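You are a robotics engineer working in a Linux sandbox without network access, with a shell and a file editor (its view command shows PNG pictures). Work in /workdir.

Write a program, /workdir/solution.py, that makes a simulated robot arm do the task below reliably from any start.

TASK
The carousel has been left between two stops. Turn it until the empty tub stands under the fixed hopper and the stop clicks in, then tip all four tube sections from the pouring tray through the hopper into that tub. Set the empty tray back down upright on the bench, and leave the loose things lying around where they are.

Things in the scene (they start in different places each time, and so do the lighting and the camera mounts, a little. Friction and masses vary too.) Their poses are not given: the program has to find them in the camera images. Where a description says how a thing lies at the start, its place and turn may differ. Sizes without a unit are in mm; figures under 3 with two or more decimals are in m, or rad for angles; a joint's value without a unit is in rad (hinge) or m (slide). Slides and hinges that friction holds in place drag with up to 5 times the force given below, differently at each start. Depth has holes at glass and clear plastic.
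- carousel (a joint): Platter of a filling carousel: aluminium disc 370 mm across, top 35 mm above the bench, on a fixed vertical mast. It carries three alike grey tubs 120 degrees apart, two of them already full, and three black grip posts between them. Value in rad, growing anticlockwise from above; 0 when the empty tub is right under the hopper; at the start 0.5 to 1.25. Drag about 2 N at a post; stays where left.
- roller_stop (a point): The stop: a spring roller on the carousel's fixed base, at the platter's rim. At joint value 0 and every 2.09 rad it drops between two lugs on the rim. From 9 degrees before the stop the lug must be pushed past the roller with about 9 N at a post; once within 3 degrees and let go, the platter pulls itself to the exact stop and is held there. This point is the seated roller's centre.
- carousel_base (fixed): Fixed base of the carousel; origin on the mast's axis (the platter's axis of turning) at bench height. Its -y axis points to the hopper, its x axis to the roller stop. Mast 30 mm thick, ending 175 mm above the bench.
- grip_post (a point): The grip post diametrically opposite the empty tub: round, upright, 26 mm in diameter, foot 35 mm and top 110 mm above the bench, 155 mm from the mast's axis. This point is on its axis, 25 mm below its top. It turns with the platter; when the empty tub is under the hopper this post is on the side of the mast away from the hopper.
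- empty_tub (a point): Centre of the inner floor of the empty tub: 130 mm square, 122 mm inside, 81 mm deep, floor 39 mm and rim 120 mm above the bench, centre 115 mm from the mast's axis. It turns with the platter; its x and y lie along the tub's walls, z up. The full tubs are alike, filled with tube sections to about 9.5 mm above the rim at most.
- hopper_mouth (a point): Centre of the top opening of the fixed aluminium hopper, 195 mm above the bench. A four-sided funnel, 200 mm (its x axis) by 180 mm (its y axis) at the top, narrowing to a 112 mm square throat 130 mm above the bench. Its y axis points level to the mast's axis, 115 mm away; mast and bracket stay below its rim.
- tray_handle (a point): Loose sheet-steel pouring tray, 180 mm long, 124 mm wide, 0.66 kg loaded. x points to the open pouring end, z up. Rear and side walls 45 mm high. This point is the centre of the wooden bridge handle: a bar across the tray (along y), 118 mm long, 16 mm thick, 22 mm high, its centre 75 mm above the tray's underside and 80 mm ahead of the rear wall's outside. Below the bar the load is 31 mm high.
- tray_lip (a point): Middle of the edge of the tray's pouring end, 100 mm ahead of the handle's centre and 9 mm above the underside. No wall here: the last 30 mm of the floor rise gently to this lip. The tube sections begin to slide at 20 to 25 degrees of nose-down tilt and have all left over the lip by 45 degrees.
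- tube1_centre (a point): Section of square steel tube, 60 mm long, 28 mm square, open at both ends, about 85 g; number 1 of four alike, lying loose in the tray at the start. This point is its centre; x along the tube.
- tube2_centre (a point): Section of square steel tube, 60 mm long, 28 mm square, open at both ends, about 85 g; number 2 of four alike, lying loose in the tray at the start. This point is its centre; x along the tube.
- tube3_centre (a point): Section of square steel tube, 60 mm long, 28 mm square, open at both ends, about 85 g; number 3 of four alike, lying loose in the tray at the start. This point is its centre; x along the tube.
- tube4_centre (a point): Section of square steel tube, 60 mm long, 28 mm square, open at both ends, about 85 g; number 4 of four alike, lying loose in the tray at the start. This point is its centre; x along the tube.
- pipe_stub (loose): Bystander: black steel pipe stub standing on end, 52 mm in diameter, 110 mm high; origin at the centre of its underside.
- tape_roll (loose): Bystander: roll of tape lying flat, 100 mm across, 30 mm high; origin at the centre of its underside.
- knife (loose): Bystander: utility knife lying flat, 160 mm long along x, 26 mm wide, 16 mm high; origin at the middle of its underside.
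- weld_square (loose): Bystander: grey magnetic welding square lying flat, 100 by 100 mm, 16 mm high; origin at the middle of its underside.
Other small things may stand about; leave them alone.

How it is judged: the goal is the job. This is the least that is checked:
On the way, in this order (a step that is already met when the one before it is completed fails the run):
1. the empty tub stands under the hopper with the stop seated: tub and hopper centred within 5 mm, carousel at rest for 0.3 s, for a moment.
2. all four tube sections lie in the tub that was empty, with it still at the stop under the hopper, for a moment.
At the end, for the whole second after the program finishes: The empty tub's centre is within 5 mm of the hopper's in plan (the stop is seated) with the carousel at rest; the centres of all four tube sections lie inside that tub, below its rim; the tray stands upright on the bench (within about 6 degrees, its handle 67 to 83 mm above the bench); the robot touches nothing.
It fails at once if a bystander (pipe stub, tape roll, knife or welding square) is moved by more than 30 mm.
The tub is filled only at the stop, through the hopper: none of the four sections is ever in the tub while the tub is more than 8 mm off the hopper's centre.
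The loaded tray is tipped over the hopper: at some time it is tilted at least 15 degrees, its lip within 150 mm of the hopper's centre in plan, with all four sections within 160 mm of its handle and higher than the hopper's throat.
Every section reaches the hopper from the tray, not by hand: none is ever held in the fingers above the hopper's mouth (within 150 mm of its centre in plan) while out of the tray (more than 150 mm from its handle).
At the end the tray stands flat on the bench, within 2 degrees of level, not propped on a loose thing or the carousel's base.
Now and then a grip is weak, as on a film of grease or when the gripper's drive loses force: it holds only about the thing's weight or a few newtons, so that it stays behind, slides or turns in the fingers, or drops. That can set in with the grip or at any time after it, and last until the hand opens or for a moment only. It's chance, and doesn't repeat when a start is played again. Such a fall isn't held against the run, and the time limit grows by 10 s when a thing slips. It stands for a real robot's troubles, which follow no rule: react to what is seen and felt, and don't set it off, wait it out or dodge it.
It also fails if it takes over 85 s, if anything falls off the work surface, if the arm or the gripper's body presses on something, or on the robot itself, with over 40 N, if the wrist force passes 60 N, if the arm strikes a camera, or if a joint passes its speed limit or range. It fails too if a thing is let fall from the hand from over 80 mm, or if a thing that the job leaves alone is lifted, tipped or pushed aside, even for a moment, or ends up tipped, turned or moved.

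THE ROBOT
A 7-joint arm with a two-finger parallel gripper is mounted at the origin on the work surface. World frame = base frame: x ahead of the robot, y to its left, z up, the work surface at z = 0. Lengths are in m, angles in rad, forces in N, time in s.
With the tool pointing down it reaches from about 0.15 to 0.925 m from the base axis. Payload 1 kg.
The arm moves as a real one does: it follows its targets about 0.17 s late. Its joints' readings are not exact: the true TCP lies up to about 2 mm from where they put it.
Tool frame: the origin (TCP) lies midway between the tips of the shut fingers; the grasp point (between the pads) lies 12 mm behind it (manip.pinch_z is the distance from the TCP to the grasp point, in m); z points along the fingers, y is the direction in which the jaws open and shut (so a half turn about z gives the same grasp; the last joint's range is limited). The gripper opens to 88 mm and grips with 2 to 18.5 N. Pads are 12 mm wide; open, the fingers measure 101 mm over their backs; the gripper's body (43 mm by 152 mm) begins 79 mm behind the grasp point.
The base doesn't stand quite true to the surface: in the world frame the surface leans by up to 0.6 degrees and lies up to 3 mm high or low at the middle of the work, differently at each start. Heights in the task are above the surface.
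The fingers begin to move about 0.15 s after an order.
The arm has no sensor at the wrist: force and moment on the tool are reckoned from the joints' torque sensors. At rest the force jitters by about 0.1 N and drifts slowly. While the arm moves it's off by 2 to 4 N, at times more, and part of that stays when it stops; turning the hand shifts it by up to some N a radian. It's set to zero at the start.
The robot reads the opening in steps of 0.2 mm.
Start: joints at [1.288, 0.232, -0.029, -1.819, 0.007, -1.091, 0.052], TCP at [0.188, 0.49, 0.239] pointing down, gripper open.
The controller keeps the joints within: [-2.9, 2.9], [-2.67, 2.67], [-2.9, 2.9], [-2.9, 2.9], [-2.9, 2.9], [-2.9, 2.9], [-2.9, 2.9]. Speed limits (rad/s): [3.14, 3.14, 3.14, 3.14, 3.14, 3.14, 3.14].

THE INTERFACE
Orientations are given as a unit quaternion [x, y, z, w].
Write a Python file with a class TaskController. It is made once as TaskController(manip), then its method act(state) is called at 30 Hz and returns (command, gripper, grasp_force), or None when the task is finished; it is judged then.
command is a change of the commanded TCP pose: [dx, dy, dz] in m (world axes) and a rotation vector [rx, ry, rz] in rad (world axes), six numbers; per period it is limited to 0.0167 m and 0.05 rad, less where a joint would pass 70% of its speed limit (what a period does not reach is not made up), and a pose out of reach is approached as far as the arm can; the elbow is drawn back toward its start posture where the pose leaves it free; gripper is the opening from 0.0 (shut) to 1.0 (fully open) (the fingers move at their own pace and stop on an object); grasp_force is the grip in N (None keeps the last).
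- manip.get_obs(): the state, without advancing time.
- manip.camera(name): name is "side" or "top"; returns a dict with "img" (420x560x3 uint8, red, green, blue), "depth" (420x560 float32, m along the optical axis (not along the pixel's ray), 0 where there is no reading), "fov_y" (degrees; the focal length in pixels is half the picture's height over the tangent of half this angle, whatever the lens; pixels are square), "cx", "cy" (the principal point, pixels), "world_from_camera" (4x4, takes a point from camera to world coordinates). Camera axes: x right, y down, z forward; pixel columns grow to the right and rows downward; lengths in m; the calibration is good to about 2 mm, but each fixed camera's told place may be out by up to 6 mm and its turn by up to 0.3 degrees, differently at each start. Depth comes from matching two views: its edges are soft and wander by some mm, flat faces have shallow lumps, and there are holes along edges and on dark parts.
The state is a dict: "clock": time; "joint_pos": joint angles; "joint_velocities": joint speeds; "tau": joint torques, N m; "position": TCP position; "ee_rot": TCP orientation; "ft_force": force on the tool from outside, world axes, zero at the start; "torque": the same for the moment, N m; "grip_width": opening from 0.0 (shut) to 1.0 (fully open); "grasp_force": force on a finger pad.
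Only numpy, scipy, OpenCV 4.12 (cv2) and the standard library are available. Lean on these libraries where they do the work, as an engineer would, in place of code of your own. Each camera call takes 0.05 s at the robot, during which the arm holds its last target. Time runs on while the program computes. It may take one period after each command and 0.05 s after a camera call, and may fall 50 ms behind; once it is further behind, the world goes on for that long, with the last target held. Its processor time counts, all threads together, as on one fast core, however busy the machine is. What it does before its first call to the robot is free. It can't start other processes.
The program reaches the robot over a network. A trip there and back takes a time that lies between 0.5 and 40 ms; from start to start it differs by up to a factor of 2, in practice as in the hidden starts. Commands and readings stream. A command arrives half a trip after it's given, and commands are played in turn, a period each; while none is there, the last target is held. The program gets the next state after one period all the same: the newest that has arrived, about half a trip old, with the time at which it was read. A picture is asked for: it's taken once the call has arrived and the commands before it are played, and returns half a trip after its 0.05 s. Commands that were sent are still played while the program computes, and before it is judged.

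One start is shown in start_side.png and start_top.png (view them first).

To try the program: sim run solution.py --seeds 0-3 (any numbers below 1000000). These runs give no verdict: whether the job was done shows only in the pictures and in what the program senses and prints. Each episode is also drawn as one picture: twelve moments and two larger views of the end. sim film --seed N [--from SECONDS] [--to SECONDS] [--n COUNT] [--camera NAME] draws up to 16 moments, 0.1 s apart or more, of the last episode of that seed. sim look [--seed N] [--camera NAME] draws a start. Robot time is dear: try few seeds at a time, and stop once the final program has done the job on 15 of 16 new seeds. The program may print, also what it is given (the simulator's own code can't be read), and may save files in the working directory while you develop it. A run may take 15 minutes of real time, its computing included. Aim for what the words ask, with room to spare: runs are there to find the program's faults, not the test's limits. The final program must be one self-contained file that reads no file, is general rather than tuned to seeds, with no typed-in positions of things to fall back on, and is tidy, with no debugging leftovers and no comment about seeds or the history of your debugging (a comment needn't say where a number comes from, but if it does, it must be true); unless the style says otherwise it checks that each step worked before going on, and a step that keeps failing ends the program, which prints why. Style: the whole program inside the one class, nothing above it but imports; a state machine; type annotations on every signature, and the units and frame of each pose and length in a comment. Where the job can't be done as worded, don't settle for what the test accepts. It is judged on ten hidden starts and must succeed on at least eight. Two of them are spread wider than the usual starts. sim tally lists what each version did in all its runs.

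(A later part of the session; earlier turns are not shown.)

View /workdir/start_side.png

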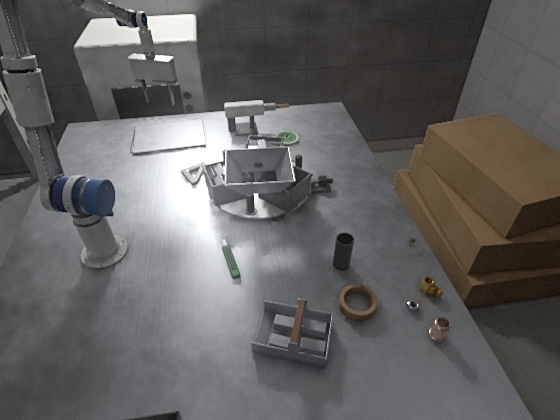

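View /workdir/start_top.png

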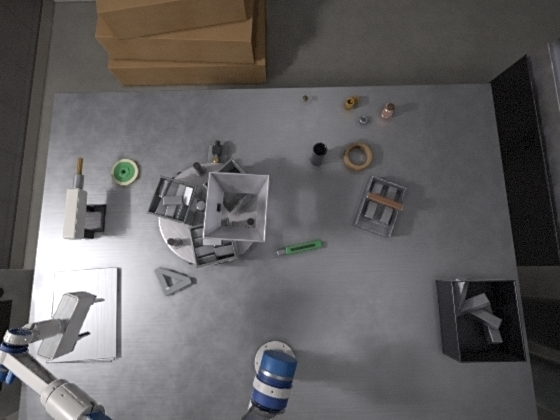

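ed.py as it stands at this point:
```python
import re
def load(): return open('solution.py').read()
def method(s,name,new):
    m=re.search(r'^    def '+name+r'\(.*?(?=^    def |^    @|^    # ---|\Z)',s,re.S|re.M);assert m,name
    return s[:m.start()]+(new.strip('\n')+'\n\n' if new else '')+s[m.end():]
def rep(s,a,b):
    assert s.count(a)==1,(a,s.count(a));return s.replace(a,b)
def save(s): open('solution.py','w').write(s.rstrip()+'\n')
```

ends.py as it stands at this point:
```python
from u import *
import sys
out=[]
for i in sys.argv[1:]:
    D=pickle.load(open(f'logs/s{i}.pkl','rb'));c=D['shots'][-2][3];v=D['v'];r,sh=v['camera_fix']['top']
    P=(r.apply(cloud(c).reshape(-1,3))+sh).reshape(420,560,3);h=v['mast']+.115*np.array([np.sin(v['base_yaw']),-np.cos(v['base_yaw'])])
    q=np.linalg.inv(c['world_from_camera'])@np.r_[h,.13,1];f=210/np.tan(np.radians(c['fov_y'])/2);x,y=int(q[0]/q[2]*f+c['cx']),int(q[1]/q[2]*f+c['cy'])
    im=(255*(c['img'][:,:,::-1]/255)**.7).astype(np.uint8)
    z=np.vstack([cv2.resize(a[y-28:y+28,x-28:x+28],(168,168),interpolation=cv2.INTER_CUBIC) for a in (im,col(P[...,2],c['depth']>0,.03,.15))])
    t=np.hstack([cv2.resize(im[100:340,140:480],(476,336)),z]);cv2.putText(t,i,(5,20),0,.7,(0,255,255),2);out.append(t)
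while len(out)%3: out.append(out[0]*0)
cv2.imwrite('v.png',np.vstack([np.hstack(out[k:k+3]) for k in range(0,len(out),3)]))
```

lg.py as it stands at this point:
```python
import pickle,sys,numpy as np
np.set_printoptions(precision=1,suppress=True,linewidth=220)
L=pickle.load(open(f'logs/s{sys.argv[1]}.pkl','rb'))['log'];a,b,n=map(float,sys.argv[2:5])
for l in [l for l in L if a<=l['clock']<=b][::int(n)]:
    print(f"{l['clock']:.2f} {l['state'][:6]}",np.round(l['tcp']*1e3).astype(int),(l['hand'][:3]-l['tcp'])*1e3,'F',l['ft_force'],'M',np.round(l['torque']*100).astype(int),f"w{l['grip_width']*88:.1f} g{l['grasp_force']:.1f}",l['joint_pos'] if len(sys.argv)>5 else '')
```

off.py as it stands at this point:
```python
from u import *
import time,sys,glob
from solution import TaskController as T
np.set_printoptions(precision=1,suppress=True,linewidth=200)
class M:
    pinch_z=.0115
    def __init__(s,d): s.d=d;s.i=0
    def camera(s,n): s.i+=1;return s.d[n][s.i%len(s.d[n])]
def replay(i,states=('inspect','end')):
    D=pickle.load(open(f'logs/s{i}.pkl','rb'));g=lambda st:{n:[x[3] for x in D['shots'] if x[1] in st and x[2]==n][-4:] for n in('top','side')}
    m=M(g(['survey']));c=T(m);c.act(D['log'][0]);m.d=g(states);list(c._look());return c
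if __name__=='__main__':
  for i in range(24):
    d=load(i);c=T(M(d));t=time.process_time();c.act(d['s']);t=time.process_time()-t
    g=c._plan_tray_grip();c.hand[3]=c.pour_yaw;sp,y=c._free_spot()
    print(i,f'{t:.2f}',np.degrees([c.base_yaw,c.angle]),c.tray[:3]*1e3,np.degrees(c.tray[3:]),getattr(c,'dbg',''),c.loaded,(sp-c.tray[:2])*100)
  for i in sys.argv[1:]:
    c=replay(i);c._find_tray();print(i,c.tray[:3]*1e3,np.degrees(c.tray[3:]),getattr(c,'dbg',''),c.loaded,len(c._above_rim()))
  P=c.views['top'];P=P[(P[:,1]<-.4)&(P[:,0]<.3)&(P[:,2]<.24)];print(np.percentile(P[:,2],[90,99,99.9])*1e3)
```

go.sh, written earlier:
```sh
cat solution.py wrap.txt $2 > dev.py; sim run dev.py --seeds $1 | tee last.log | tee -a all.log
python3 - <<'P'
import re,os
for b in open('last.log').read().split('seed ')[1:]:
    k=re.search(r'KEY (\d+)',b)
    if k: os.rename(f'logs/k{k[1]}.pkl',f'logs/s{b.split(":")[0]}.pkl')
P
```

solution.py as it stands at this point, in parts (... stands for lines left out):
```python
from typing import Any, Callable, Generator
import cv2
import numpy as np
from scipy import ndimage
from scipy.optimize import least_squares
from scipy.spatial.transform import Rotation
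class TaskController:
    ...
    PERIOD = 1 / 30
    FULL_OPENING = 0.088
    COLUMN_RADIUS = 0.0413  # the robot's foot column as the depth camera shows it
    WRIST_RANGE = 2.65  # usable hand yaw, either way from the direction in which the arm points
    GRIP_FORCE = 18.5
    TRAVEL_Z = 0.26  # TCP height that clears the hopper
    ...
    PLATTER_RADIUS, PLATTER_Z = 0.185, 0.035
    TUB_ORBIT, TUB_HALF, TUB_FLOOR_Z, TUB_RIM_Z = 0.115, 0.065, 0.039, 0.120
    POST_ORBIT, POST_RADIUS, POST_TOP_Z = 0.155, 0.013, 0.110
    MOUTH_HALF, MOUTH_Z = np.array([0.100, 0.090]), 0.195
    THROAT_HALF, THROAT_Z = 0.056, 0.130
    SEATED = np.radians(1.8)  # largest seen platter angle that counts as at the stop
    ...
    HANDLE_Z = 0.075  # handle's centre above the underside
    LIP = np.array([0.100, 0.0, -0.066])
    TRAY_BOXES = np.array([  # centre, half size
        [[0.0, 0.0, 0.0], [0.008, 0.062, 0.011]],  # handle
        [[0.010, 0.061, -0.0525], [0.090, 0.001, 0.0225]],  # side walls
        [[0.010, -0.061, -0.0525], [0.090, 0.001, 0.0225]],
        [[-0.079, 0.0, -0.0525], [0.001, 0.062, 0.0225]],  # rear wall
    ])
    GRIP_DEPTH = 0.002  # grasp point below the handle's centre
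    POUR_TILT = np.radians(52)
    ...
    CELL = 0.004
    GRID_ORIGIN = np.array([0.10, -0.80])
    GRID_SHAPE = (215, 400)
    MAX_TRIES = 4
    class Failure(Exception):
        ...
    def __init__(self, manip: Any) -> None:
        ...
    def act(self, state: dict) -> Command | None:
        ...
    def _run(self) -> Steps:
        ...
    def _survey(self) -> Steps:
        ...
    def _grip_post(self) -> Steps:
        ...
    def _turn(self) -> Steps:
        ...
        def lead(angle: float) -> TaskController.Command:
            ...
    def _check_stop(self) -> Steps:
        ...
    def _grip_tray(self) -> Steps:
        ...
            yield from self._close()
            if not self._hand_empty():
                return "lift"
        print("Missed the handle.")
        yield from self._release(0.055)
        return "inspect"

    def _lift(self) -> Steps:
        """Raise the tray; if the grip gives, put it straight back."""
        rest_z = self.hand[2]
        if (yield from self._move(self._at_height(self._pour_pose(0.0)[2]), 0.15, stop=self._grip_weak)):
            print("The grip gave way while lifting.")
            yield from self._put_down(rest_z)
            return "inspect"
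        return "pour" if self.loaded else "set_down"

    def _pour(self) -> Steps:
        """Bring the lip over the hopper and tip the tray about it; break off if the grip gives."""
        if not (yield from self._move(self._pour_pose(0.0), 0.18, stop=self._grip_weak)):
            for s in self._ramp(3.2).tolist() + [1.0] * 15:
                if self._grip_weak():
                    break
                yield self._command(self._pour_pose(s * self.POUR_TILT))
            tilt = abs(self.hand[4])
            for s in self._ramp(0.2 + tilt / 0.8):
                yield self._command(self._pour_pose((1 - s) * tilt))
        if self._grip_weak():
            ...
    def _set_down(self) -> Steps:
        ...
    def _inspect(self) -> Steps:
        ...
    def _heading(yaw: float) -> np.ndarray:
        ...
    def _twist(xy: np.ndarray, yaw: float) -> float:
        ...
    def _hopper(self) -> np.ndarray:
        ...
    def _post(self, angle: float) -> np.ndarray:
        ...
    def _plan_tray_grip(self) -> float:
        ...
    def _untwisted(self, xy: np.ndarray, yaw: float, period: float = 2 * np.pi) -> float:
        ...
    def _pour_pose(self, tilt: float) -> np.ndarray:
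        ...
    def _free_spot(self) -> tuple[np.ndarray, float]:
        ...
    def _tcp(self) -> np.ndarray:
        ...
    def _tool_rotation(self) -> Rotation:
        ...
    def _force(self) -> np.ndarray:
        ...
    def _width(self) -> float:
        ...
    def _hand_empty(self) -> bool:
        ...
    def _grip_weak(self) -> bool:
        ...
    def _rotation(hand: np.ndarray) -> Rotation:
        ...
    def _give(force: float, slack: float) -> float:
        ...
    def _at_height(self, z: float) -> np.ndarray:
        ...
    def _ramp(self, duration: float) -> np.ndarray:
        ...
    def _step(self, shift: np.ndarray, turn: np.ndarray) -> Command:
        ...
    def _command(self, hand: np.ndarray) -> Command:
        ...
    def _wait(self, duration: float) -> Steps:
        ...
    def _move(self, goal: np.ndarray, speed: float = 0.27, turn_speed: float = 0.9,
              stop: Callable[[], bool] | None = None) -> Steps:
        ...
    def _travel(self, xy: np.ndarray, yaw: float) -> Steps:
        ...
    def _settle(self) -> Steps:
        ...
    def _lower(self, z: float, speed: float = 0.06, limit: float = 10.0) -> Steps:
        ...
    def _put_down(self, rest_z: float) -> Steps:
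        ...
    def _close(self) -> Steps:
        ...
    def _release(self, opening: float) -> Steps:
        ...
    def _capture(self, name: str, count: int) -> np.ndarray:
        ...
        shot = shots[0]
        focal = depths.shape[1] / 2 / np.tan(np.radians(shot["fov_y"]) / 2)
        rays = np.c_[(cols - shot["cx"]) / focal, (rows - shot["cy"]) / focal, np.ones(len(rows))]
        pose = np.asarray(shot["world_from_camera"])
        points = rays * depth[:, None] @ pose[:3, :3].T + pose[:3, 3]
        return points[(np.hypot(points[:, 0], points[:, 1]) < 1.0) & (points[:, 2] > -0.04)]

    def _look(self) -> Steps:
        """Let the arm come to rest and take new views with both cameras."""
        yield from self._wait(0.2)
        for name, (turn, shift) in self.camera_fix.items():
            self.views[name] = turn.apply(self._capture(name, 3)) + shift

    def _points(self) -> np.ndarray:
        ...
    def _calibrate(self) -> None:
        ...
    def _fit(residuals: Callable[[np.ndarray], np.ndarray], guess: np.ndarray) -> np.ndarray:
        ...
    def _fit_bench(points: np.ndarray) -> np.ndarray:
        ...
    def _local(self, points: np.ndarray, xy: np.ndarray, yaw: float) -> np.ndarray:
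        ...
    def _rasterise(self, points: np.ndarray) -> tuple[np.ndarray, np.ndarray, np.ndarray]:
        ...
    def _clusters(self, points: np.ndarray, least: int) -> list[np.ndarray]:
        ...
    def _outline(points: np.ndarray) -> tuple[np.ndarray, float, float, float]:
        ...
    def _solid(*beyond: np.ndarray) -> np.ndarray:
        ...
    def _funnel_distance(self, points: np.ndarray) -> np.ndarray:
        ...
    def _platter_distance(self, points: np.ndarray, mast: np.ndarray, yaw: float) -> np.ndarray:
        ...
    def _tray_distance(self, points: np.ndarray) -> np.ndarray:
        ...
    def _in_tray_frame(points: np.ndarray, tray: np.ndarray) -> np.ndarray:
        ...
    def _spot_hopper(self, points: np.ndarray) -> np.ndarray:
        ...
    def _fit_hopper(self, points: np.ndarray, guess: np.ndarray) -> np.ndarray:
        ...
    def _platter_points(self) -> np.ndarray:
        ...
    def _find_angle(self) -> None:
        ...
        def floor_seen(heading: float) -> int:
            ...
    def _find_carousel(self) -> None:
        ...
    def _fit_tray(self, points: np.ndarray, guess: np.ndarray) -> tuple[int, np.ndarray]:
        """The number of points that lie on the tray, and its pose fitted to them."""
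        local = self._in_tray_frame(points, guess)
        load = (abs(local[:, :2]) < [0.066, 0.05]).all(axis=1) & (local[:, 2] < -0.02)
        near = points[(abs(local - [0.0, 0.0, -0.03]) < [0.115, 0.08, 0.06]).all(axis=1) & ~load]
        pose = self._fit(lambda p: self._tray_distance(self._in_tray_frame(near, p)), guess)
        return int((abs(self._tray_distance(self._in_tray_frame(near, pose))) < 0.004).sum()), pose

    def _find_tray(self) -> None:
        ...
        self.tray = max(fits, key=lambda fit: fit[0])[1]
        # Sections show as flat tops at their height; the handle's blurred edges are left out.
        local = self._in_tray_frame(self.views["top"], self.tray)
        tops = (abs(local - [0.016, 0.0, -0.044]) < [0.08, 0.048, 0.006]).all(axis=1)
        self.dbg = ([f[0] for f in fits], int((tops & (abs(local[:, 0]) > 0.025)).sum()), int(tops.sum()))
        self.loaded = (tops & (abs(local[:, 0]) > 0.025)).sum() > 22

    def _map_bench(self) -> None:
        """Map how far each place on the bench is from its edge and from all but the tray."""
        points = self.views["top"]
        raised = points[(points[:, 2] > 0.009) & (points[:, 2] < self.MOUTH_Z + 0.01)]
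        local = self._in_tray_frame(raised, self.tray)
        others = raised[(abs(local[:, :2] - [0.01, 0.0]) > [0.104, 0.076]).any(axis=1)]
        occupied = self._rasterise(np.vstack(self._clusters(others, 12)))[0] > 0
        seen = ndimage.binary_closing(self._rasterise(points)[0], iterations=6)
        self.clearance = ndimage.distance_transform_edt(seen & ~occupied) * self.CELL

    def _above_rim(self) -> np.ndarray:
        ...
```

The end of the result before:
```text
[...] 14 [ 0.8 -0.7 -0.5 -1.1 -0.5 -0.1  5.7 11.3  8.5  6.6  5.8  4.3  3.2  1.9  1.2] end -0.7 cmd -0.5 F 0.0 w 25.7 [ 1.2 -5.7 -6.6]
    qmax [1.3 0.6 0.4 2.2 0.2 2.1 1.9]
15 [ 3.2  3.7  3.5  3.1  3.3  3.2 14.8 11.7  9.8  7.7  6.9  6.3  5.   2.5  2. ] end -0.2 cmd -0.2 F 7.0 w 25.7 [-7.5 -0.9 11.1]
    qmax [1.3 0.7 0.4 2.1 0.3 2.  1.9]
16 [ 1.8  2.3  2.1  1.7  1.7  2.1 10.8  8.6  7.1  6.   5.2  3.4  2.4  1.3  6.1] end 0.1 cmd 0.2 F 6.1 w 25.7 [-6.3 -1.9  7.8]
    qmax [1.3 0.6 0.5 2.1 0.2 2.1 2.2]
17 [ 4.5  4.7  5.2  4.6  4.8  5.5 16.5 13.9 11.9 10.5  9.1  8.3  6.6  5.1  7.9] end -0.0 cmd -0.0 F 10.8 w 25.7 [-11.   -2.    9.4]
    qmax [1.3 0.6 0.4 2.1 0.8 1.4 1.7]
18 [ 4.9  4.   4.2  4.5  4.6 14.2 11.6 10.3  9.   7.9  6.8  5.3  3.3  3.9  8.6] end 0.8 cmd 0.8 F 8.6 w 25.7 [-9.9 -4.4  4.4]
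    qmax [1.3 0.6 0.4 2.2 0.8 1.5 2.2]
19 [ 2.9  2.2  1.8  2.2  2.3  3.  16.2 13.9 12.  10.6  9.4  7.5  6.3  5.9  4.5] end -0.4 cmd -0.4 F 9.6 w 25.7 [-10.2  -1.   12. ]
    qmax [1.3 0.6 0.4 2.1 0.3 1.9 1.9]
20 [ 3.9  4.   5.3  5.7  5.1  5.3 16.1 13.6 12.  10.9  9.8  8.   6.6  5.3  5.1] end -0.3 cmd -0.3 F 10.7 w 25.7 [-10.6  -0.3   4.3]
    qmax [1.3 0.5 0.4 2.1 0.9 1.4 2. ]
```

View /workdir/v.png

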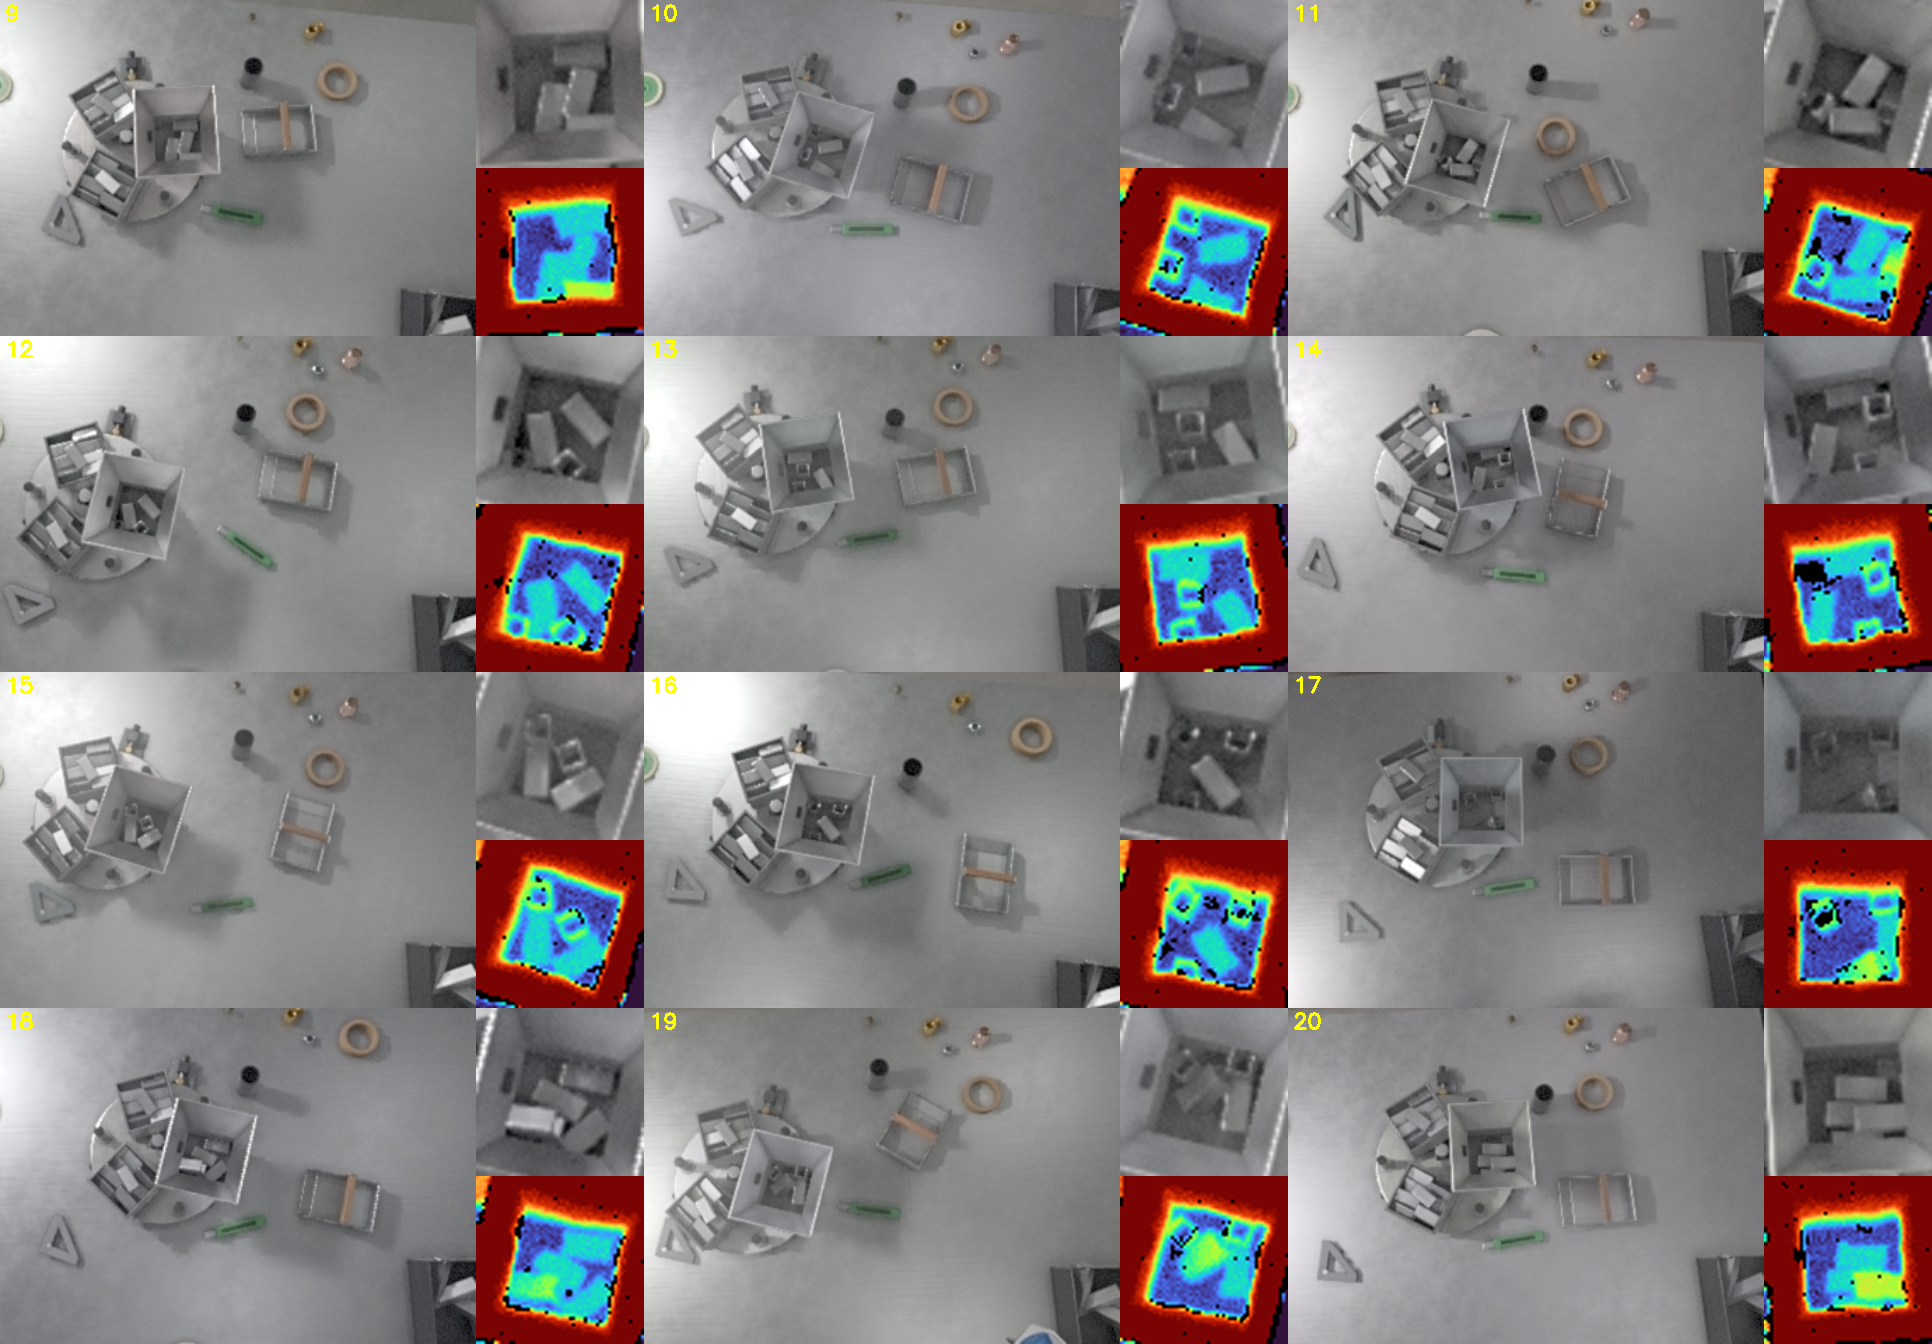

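```bash
cd /workdir; cat > e3.py <<'E'
from ed import *
s=load()
s=method(s,'_lift','''
    def _lift(self) -> Steps:
        """Raise the tray and see that it hangs right; if the grip gives, put it straight back."""
        rest_z = self.hand[2]
        yield from self._move(self._at_height(self._pour_pose(0.0)[2]), 0.15, stop=self._grip_weak)
        if not self._grip_weak():
            if not self.loaded:
                return "set_down"
            yield from self._look(1)
            if self._hangs_right():
                return "pour"
        print("The grip gave way while lifting.")
        yield from self._put_down(rest_z)
        return "inspect"
''')
s=rep(s,'def _look(self) -> Steps:','def _look(self, count: int = 3) -> Steps:')
s=rep(s,'self._capture(name, 3)','self._capture(name, count)')
s=rep(s,'''    def _map_bench(''','''    def _hangs_right(self) -> bool:
        """Whether the tray is seen level in the hand, its handle still between the pads."""
        handle = self._tcp() + [0.0, 0.0, self.GRIP_DEPTH + self.manip.pinch_z]
        expected = np.r_[handle, self.hand[3] + self.side * np.pi / 2, 0.0, 0.0]
        support, seen = self._fit_tray(self._points(), expected)
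        print("hang", support, ((seen - expected)[:3] * 1e3).round(1), np.degrees(seen - expected)[3:].round(1))
        return support > 100 and expected[2] - seen[2] < 0.009 and abs(seen[5]) < np.radians(10)

    def _map_bench(''')
s=rep(s,'''        pose = self._fit(lambda p: self._tray_distance''','''        if len(near) < 20:
            return 0, guess
        pose = self._fit(lambda p: self._tray_distance''')
save(s)
E
python3 e3.py
cat > inj.sh <<'E'
# seed, condition, force, duration
cat > inj.txt <<P

_C=TaskController
class TaskController(_C):
    t0=None;over=False
    def act(s,st):
        r=_C.act(s,st)
        if r is None: return r
        z=s._tcp()[2];tilt=np.degrees(abs(s.hand[4]));T=st['clock']-next(l['clock'] for l in s.log if l['state']==s.state)
        if s.t0 is None and ($2): s.t0=st['clock'];print('INJECT',round(s.t0,2))
        if s.t0 is not None and (r[1]>0 or st['clock']>s.t0+$4): s.over=True
        return (r[0],r[1],$3) if s.t0 is not None and not s.over else r
P
bash go.sh $1 inj.txt | grep -v '^1 run'
E
bash inj.sh 21 "s.state=='lift'" 2.5 99; bash inj.sh 22 "s.state=='pour' and T>.5" 2.0 99; bash inj.sh 23 "s.state=='pour' and tilt>12" 3.5 99;  bash inj.sh 24 "s.state=='pour' and tilt>48" 2.0 99; python3 ends.py 21 22 23 24
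```

View /workdir/v.png

```text
seed 21: ran (47.2 s, 0.23 s of it while the program computed)
  peaks (forces smoothed over 0.04 s; joint_speed as a share of its limit): {'wrist_N': 24.15, 'joint_speed': 0.67}
  printed:
    0.0 survey ang 55.5 | 0.6 grip_post ang 55.5 | 5.4 turn ang 55.5 | 9.5 check_stop ang 55.5 | 15.3 grip_tray ang -0.5 | 19.0 lift ang -0.5 | INJECT 18.98
    The grip gave way while lifting.
    20.0 inspect ang -0.5 | tray 0.0737 [-1.3  0.4] ([1433, 1093], 263, 331) high 0
    22.8 grip_tray ang -0.1 | 28.3 lift ang -0.1 | hang 1634 [ 0.8 -0.5  2.6] [-0.4 -1.6 -0.4]
    30.0 pour ang -0.1 | 38.2 set_down ang -0.1 | 42.5 inspect ang -0.1 | tray 0.074 [ 0.4 -0.1] ([1434, 1009], 0, 5) high 0
    Done.
    45.4 done ang -0.2 | KEY 817816
seed 21 drawn, picture: /workdir/pics/film_46_21.png
seed 22: ran (44.13 s, 0.36 s of it while the program computed)
  peaks (forces smoothed over 0.04 s; joint_speed as a share of its limit): {'wrist_N': 17.13, 'joint_speed': 0.67}
  printed:
    0.0 survey ang 48.0 | 0.6 grip_post ang 48.0 | 6.3 turn ang 48.0 | 9.8 check_stop ang 48.0 | 13.2 grip_tray ang -0.1 | 16.9 lift ang -0.1 | hang 2346 [-1.2 -0.3  1.6] [ 0.6 -1.   0.2]
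    18.6 pour ang -0.1 | INJECT 19.17
    The grip gave way at the hopper.
    19.2 set_down ang -0.1 | 19.8 inspect ang -0.1 | tray 0.0739 [0.2 0.8] ([1241, 1523], 63, 120) high 0
    22.0 grip_tray ang -0.0 | 27.8 lift ang -0.0 | hang 2016 [-0.1  0.3  1.4] [ 0.5 -0.8  1.4]
    29.5 pour ang -0.0 | 35.5 set_down ang -0.0 | 39.2 inspect ang -0.0 | tray 0.0738 [ 0.6 -0.2] ([1145, 1536], 3, 7) high 0
    Done.
    42.3 done ang -0.1 | KEY 231116
seed 22 drawn, picture: /workdir/pics/film_47_22.png
seed 23: ran (47.66 s, 0.3 s of it while the program computed)
  peaks (forces smoothed over 0.04 s; joint_speed as a share of its limit): {'wrist_N': 16.59, 'joint_speed': 0.66}
  printed:
    0.0 survey ang 56.5 | 0.8 grip_post ang 56.5 | 5.8 turn ang 56.5 | 9.6 check_stop ang 56.5 | 13.2 grip_tray ang 0.0 | 16.9 lift ang 0.0 | hang 2002 [1.3 2.  0.2] [0.6 0.6 1.1]
    18.6 pour ang 0.0 | INJECT 21.27
    The grip gave way at the hopper.
    21.8 set_down ang 0.0 | 23.1 inspect ang 0.0 | tray 0.0736 [1.3 0.7] ([1442, 1034], 197, 216) high 0
    25.2 grip_tray ang 0.0 | 30.9 lift ang 0.0 | hang 1706 [1.3 1.2 1.3] [ 0.8 -0.3  0.6]
    32.6 pour ang 0.0 | 38.7 set_down ang 0.0 | 42.8 inspect ang 0.0 | tray 0.0741 [ 1.2 -0.3] ([1540, 1118], 8, 15) high 0
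    Done.
    45.8 done ang 0.2 | KEY 585665
seed 23 drawn, picture: /workdir/pics/film_48_23.png
seed 24: ran (31.78 s, 0.18 s of it while the program computed)
  peaks (forces smoothed over 0.04 s; joint_speed as a share of its limit): {'wrist_N': 25.83, 'joint_speed': 0.64}
  printed:
    0.0 survey ang 52.2 | 0.6 grip_post ang 52.2 | 5.6 turn ang 52.2 | 9.8 check_stop ang 52.2 | 15.3 grip_tray ang -0.5 | 19.0 lift ang -0.5 | hang 2329 [-0.2 -0.9  2.4] [-0.5 -1.7 -0.3]
    20.7 pour ang -0.5 | INJECT 26.09
    The grip gave way at the hopper.
    27.4 set_down ang -0.5 | 27.9 inspect ang -0.5 | Stopped in 'inspect': no upright tray is to be seen.
    KEY 982951
seed 24 drawn, picture: /workdir/pics/film_49_24.png
```

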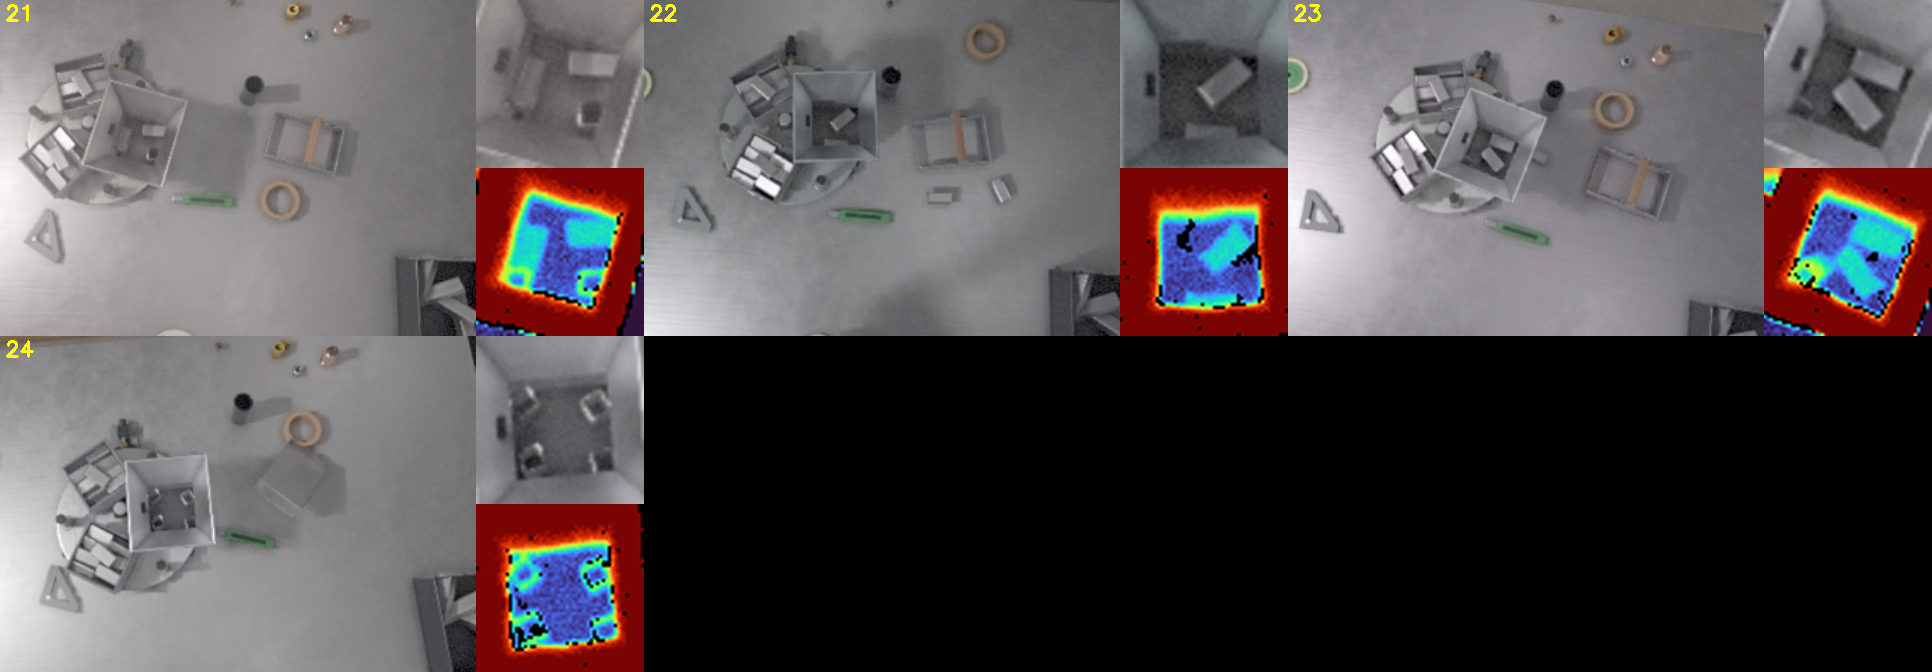

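```bash
cd /workdir; python3 lg.py 22 19.1 19.7 2; python3 lg.py 23 21.2 23.2 4; python3 lg.py 24 26 28 3; sim film --seed 24 --from 26.1 --to 28.3 --n 12 --camera side
cat > t3.py <<'E'
from off import *
tl=[]
for i in (22,23):
    D=pickle.load(open(f'logs/s{i}.pkl','rb'));sh=[x for x in D['shots'] if x[1]=='inspect']
    tl.append(np.hstack([cv2.resize(a,None,fx=2.4,fy=2.4,interpolation=cv2.INTER_CUBIC) for k,(y,x) in ((0,(110,220)),(3,(190,210))) for a in (sh[k][3]['img'][y:y+200,x:x+200,::-1],col(cloud(sh[k][3])[...,2],sh[k][3]['depth']>0,-.01,.1)[y:y+200,x:x+200])]))
cv2.imwrite('v.png',np.vstack(tl))
E
python3 t3.py
```

View /workdir/v.png

```text
19.10 pour [ 562 -342  282] [ 2.8 34.1  0.2] F [-0.4 -0.9 -7.5] M [-20   8   5] w15.8 g18.5 
19.17 pour [ 563 -332  282] [ 3.4 40.9  0.4] F [-1.4 -0.5 -6.3] M [ 2 17 26] w15.8 g18.5 
19.23 set_do [ 564 -321  283] [ 0.6 27.2 -0.5] F [-0.9 -0.3 -4.9] M [-19  13  23] w16.0 g2.0 
19.30 set_do [ 566 -307  284] [-4.8  8.3 -1.9] F [-1.1  0.6 -0.4] M [ 0 15 24] w10.4 g0.0 
19.37 set_do [ 568 -299  286] [-6.2 -0.2 -3.8] F [-0.4  1.9 -0.1] M [14  8 17] w2.6 g0.0 
19.43 set_do [ 567 -297  287] [-5.1 -1.9 -4.1] F [-0.3  1.1  0.7] M [21  2 11] w0.7 g0.0 
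19.50 set_do [ 564 -298  285] [-2.9 -1.  -3. ] F [-0.6  1.   0.1] M [14  6 14] w0.7 g0.0 
19.57 set_do [ 563 -299  284] [-1.5 -0.5 -1.8] F [-0.1  0.7 -0. ] M [8 2 5] w8.0 g0.0 
19.63 set_do [ 562 -299  284] [-0.8 -0.4 -1.2] F [-0.4  0.8  0.3] M [15  4 11] w19.3 g0.0 
19.70 set_do [ 562 -299  283] [-0.4 -0.3 -0.8] F [-0.5  1.1  0.2] M [14  3 13] w31.3 g0.0 
21.21 pour [ 498 -144  286] [1.1 3.9 1.8] F [-2.4 -3.  -6. ] M [ 40 -10  25] w15.8 g18.5 
21.34 pour [ 498 -142  287] [0.8 2.2 0.3] F [-2.2 -3.8 -5.7] M [ 46 -10  18] w16.2 g3.5 
21.48 pour [ 499 -138  288] [-1.2 -6.  -1.6] F [-1.2 -2.4 -6.1] M [ 51 -11   9] w17.2 g3.5 
21.61 pour [ 497 -139  286] [ -0.6 -10.2  -1.5] F [-1.3 -2.6 -6. ] M [ 54 -10   6] w17.6 g3.5 
21.74 pour [ 496 -144  284] [ 0.4 -7.4 -1.1] F [-2.3 -2.2 -5.9] M [ 40 -11  25] w16.5 g3.6 
21.88 set_do [ 494 -151  282] [ 2.2 -5.3  0.2] F [-1.3 -3.7 -6.9] M [-8  2  5] w16.0 g3.5 
22.01 set_do [ 495 -153  282] [  3.  -20.3   0.9] F [-1.7 -0.7 -6.9] M [20  0 17] w16.0 g3.5 
22.14 set_do [ 497 -164  282] [  2.9 -38.    0.5] F [-2.9 -2.  -6.8] M [ 27 -10  36] w16.0 g3.5 
22.27 set_do [ 499 -187  282] [  3.6 -51.3   0.4] F [-2.5 -1.7 -7.6] M [ 3 -1 31] w16.0 g3.5 
22.41 set_do [ 502 -220  282] [  4.1 -59.2   0.5] F [-2.5 -1.4 -7.7] M [ 0 -2 32] w16.0 g3.5 
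22.54 set_do [ 505 -259  282] [  4.1 -59.8   0.5] F [-2.2 -2.4 -6.7] M [ 5 -4 23] w15.8 g3.5 
22.68 set_do [ 510 -300  285] [ -0.1 -27.5  -2.9] F [-3.2 -3.3  0.6] M [ 12 -10  39] w1.4 g0.0 
22.81 set_do [ 510 -324  285] [-0.6 -3.4 -2.2] F [-2.8 -2.9 -0.4] M [-3 -5 35] w3.5 g0.0 
22.94 set_do [ 509 -328  283] [ 0.8  0.5 -0.8] F [-2.1 -2.3 -0.6] M [-5 -2 23] w25.2 g0.0 
23.07 set_do [ 510 -327  283] [ 0.1 -0.4 -0.5] F [-2.  -2.1 -0.5] M [ 0 -2 21] w49.2 g0.0 
26.02 pour [481 -32 305] [-0.9  5.3  0. ] F [-0.2  1.4 -3.4] M [ 70  -5 -19] w15.8 g18.5 
26.12 pour [481 -29 305] [-0.5  4.1  0.2] F [ 0.7  0.6 -2.7] M [ 56  -6 -13] w16.2 g2.0 
26.23 pour [481 -27 304] [-0.3 -1.   0. ] F [ 0.   0.9 -3.6] M [ 64 -11 -13] w20.3 g2.0 
26.32 pour [480 -26 304] [ 0.1 -6.9 -0.2] F [ 0.9  0.9 -4.1] M [ 68 -18  -9] w25.7 g2.0 
26.43 pour [479 -28 302] [  0.9 -11.9  -0.1] F [ 0.7  2.2 -4.5] M [ 83 -17 -19] w25.7 g1.6 
26.52 pour [480 -32 301] [  0.8 -16.1  -2.4] F [-0.1  2.3 -3.9] M [ 64 -15 -24] w23.8 g2.1 
26.62 pour [479 -39 299] [  1.2 -18.6  -4.7] F [ 0.4  2.1 -4.4] M [ 60 -24 -25] w24.0 g2.1 
26.73 pour [479 -48 296] [  1.7 -19.5  -6.2] F [ 0.7  1.3 -3.3] M [ 50 -12 -15] w24.2 g2.1 
26.82 pour [479 -57 293] [  1.7 -18.9  -3.3] F [ 0.1  6.2 -3.8] M [ 89 -20 -38] w7.1 g0.8 
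26.93 pour [479 -67 290] [  1.9 -16.7  -2. ] F [-0.2  2.1 -0.5] M [ 21  -6 -29] w0.9 g0.0 
27.02 pour [479 -76 288] [  2.1 -13.7  -2.3] F [-0.2  2.  -1.1] M [ 18 -16 -30] w0.5 g0.0 
27.12 pour [479 -83 287] [  2.  -10.3  -2.9] F [ 0.1  1.6 -0.6] M [ 12  -9 -25] w0.5 g0.0 
27.23 pour [479 -89 287] [ 1.8 -6.8 -3.6] F [ 0.3  1.2 -0.4] M [  9  -8 -21] w0.5 g0.0 
27.32 pour [480 -94 286] [ 1.3 -3.4 -3. ] F [0.2 2.2 0.1] M [ 11   0 -35] w0.5 g0.0 
27.43 set_do [480 -97 284] [ 1.  -0.6 -1.9] F [-0.2  1.8 -0.1] M [  8   0 -28] w0.5 g0.0 
27.52 set_do [480 -98 284] [ 0.8  0.5 -1.2] F [-0.3  1.1  0.2] M [  5   4 -18] w0.5 g0.0 
27.62 set_do [480 -98 283] [ 0.7  0.5 -0.6] F [-0.1  1.3  0.3] M [  5   7 -18] w8.0 g0.0 
27.73 set_do [480 -98 283] [ 0.7  0.8 -0.3] F [-0.2  1.1  0.3] M [  6   8 -18] w25.2 g0.0 
27.82 set_do [481 -98 283] [ 0.5  0.4 -0.1] F [-0.2  1.2  0.8] M [  5  11 -17] w43.8 g0.0 
27.93 inspec [481 -97 282] [-1.  -0.7 -0.1] F [-0.5  1.3  0.6] M [  5  11 -17] w53.5 g0.0 
picture: /workdir/pics/part_1_24.png
```

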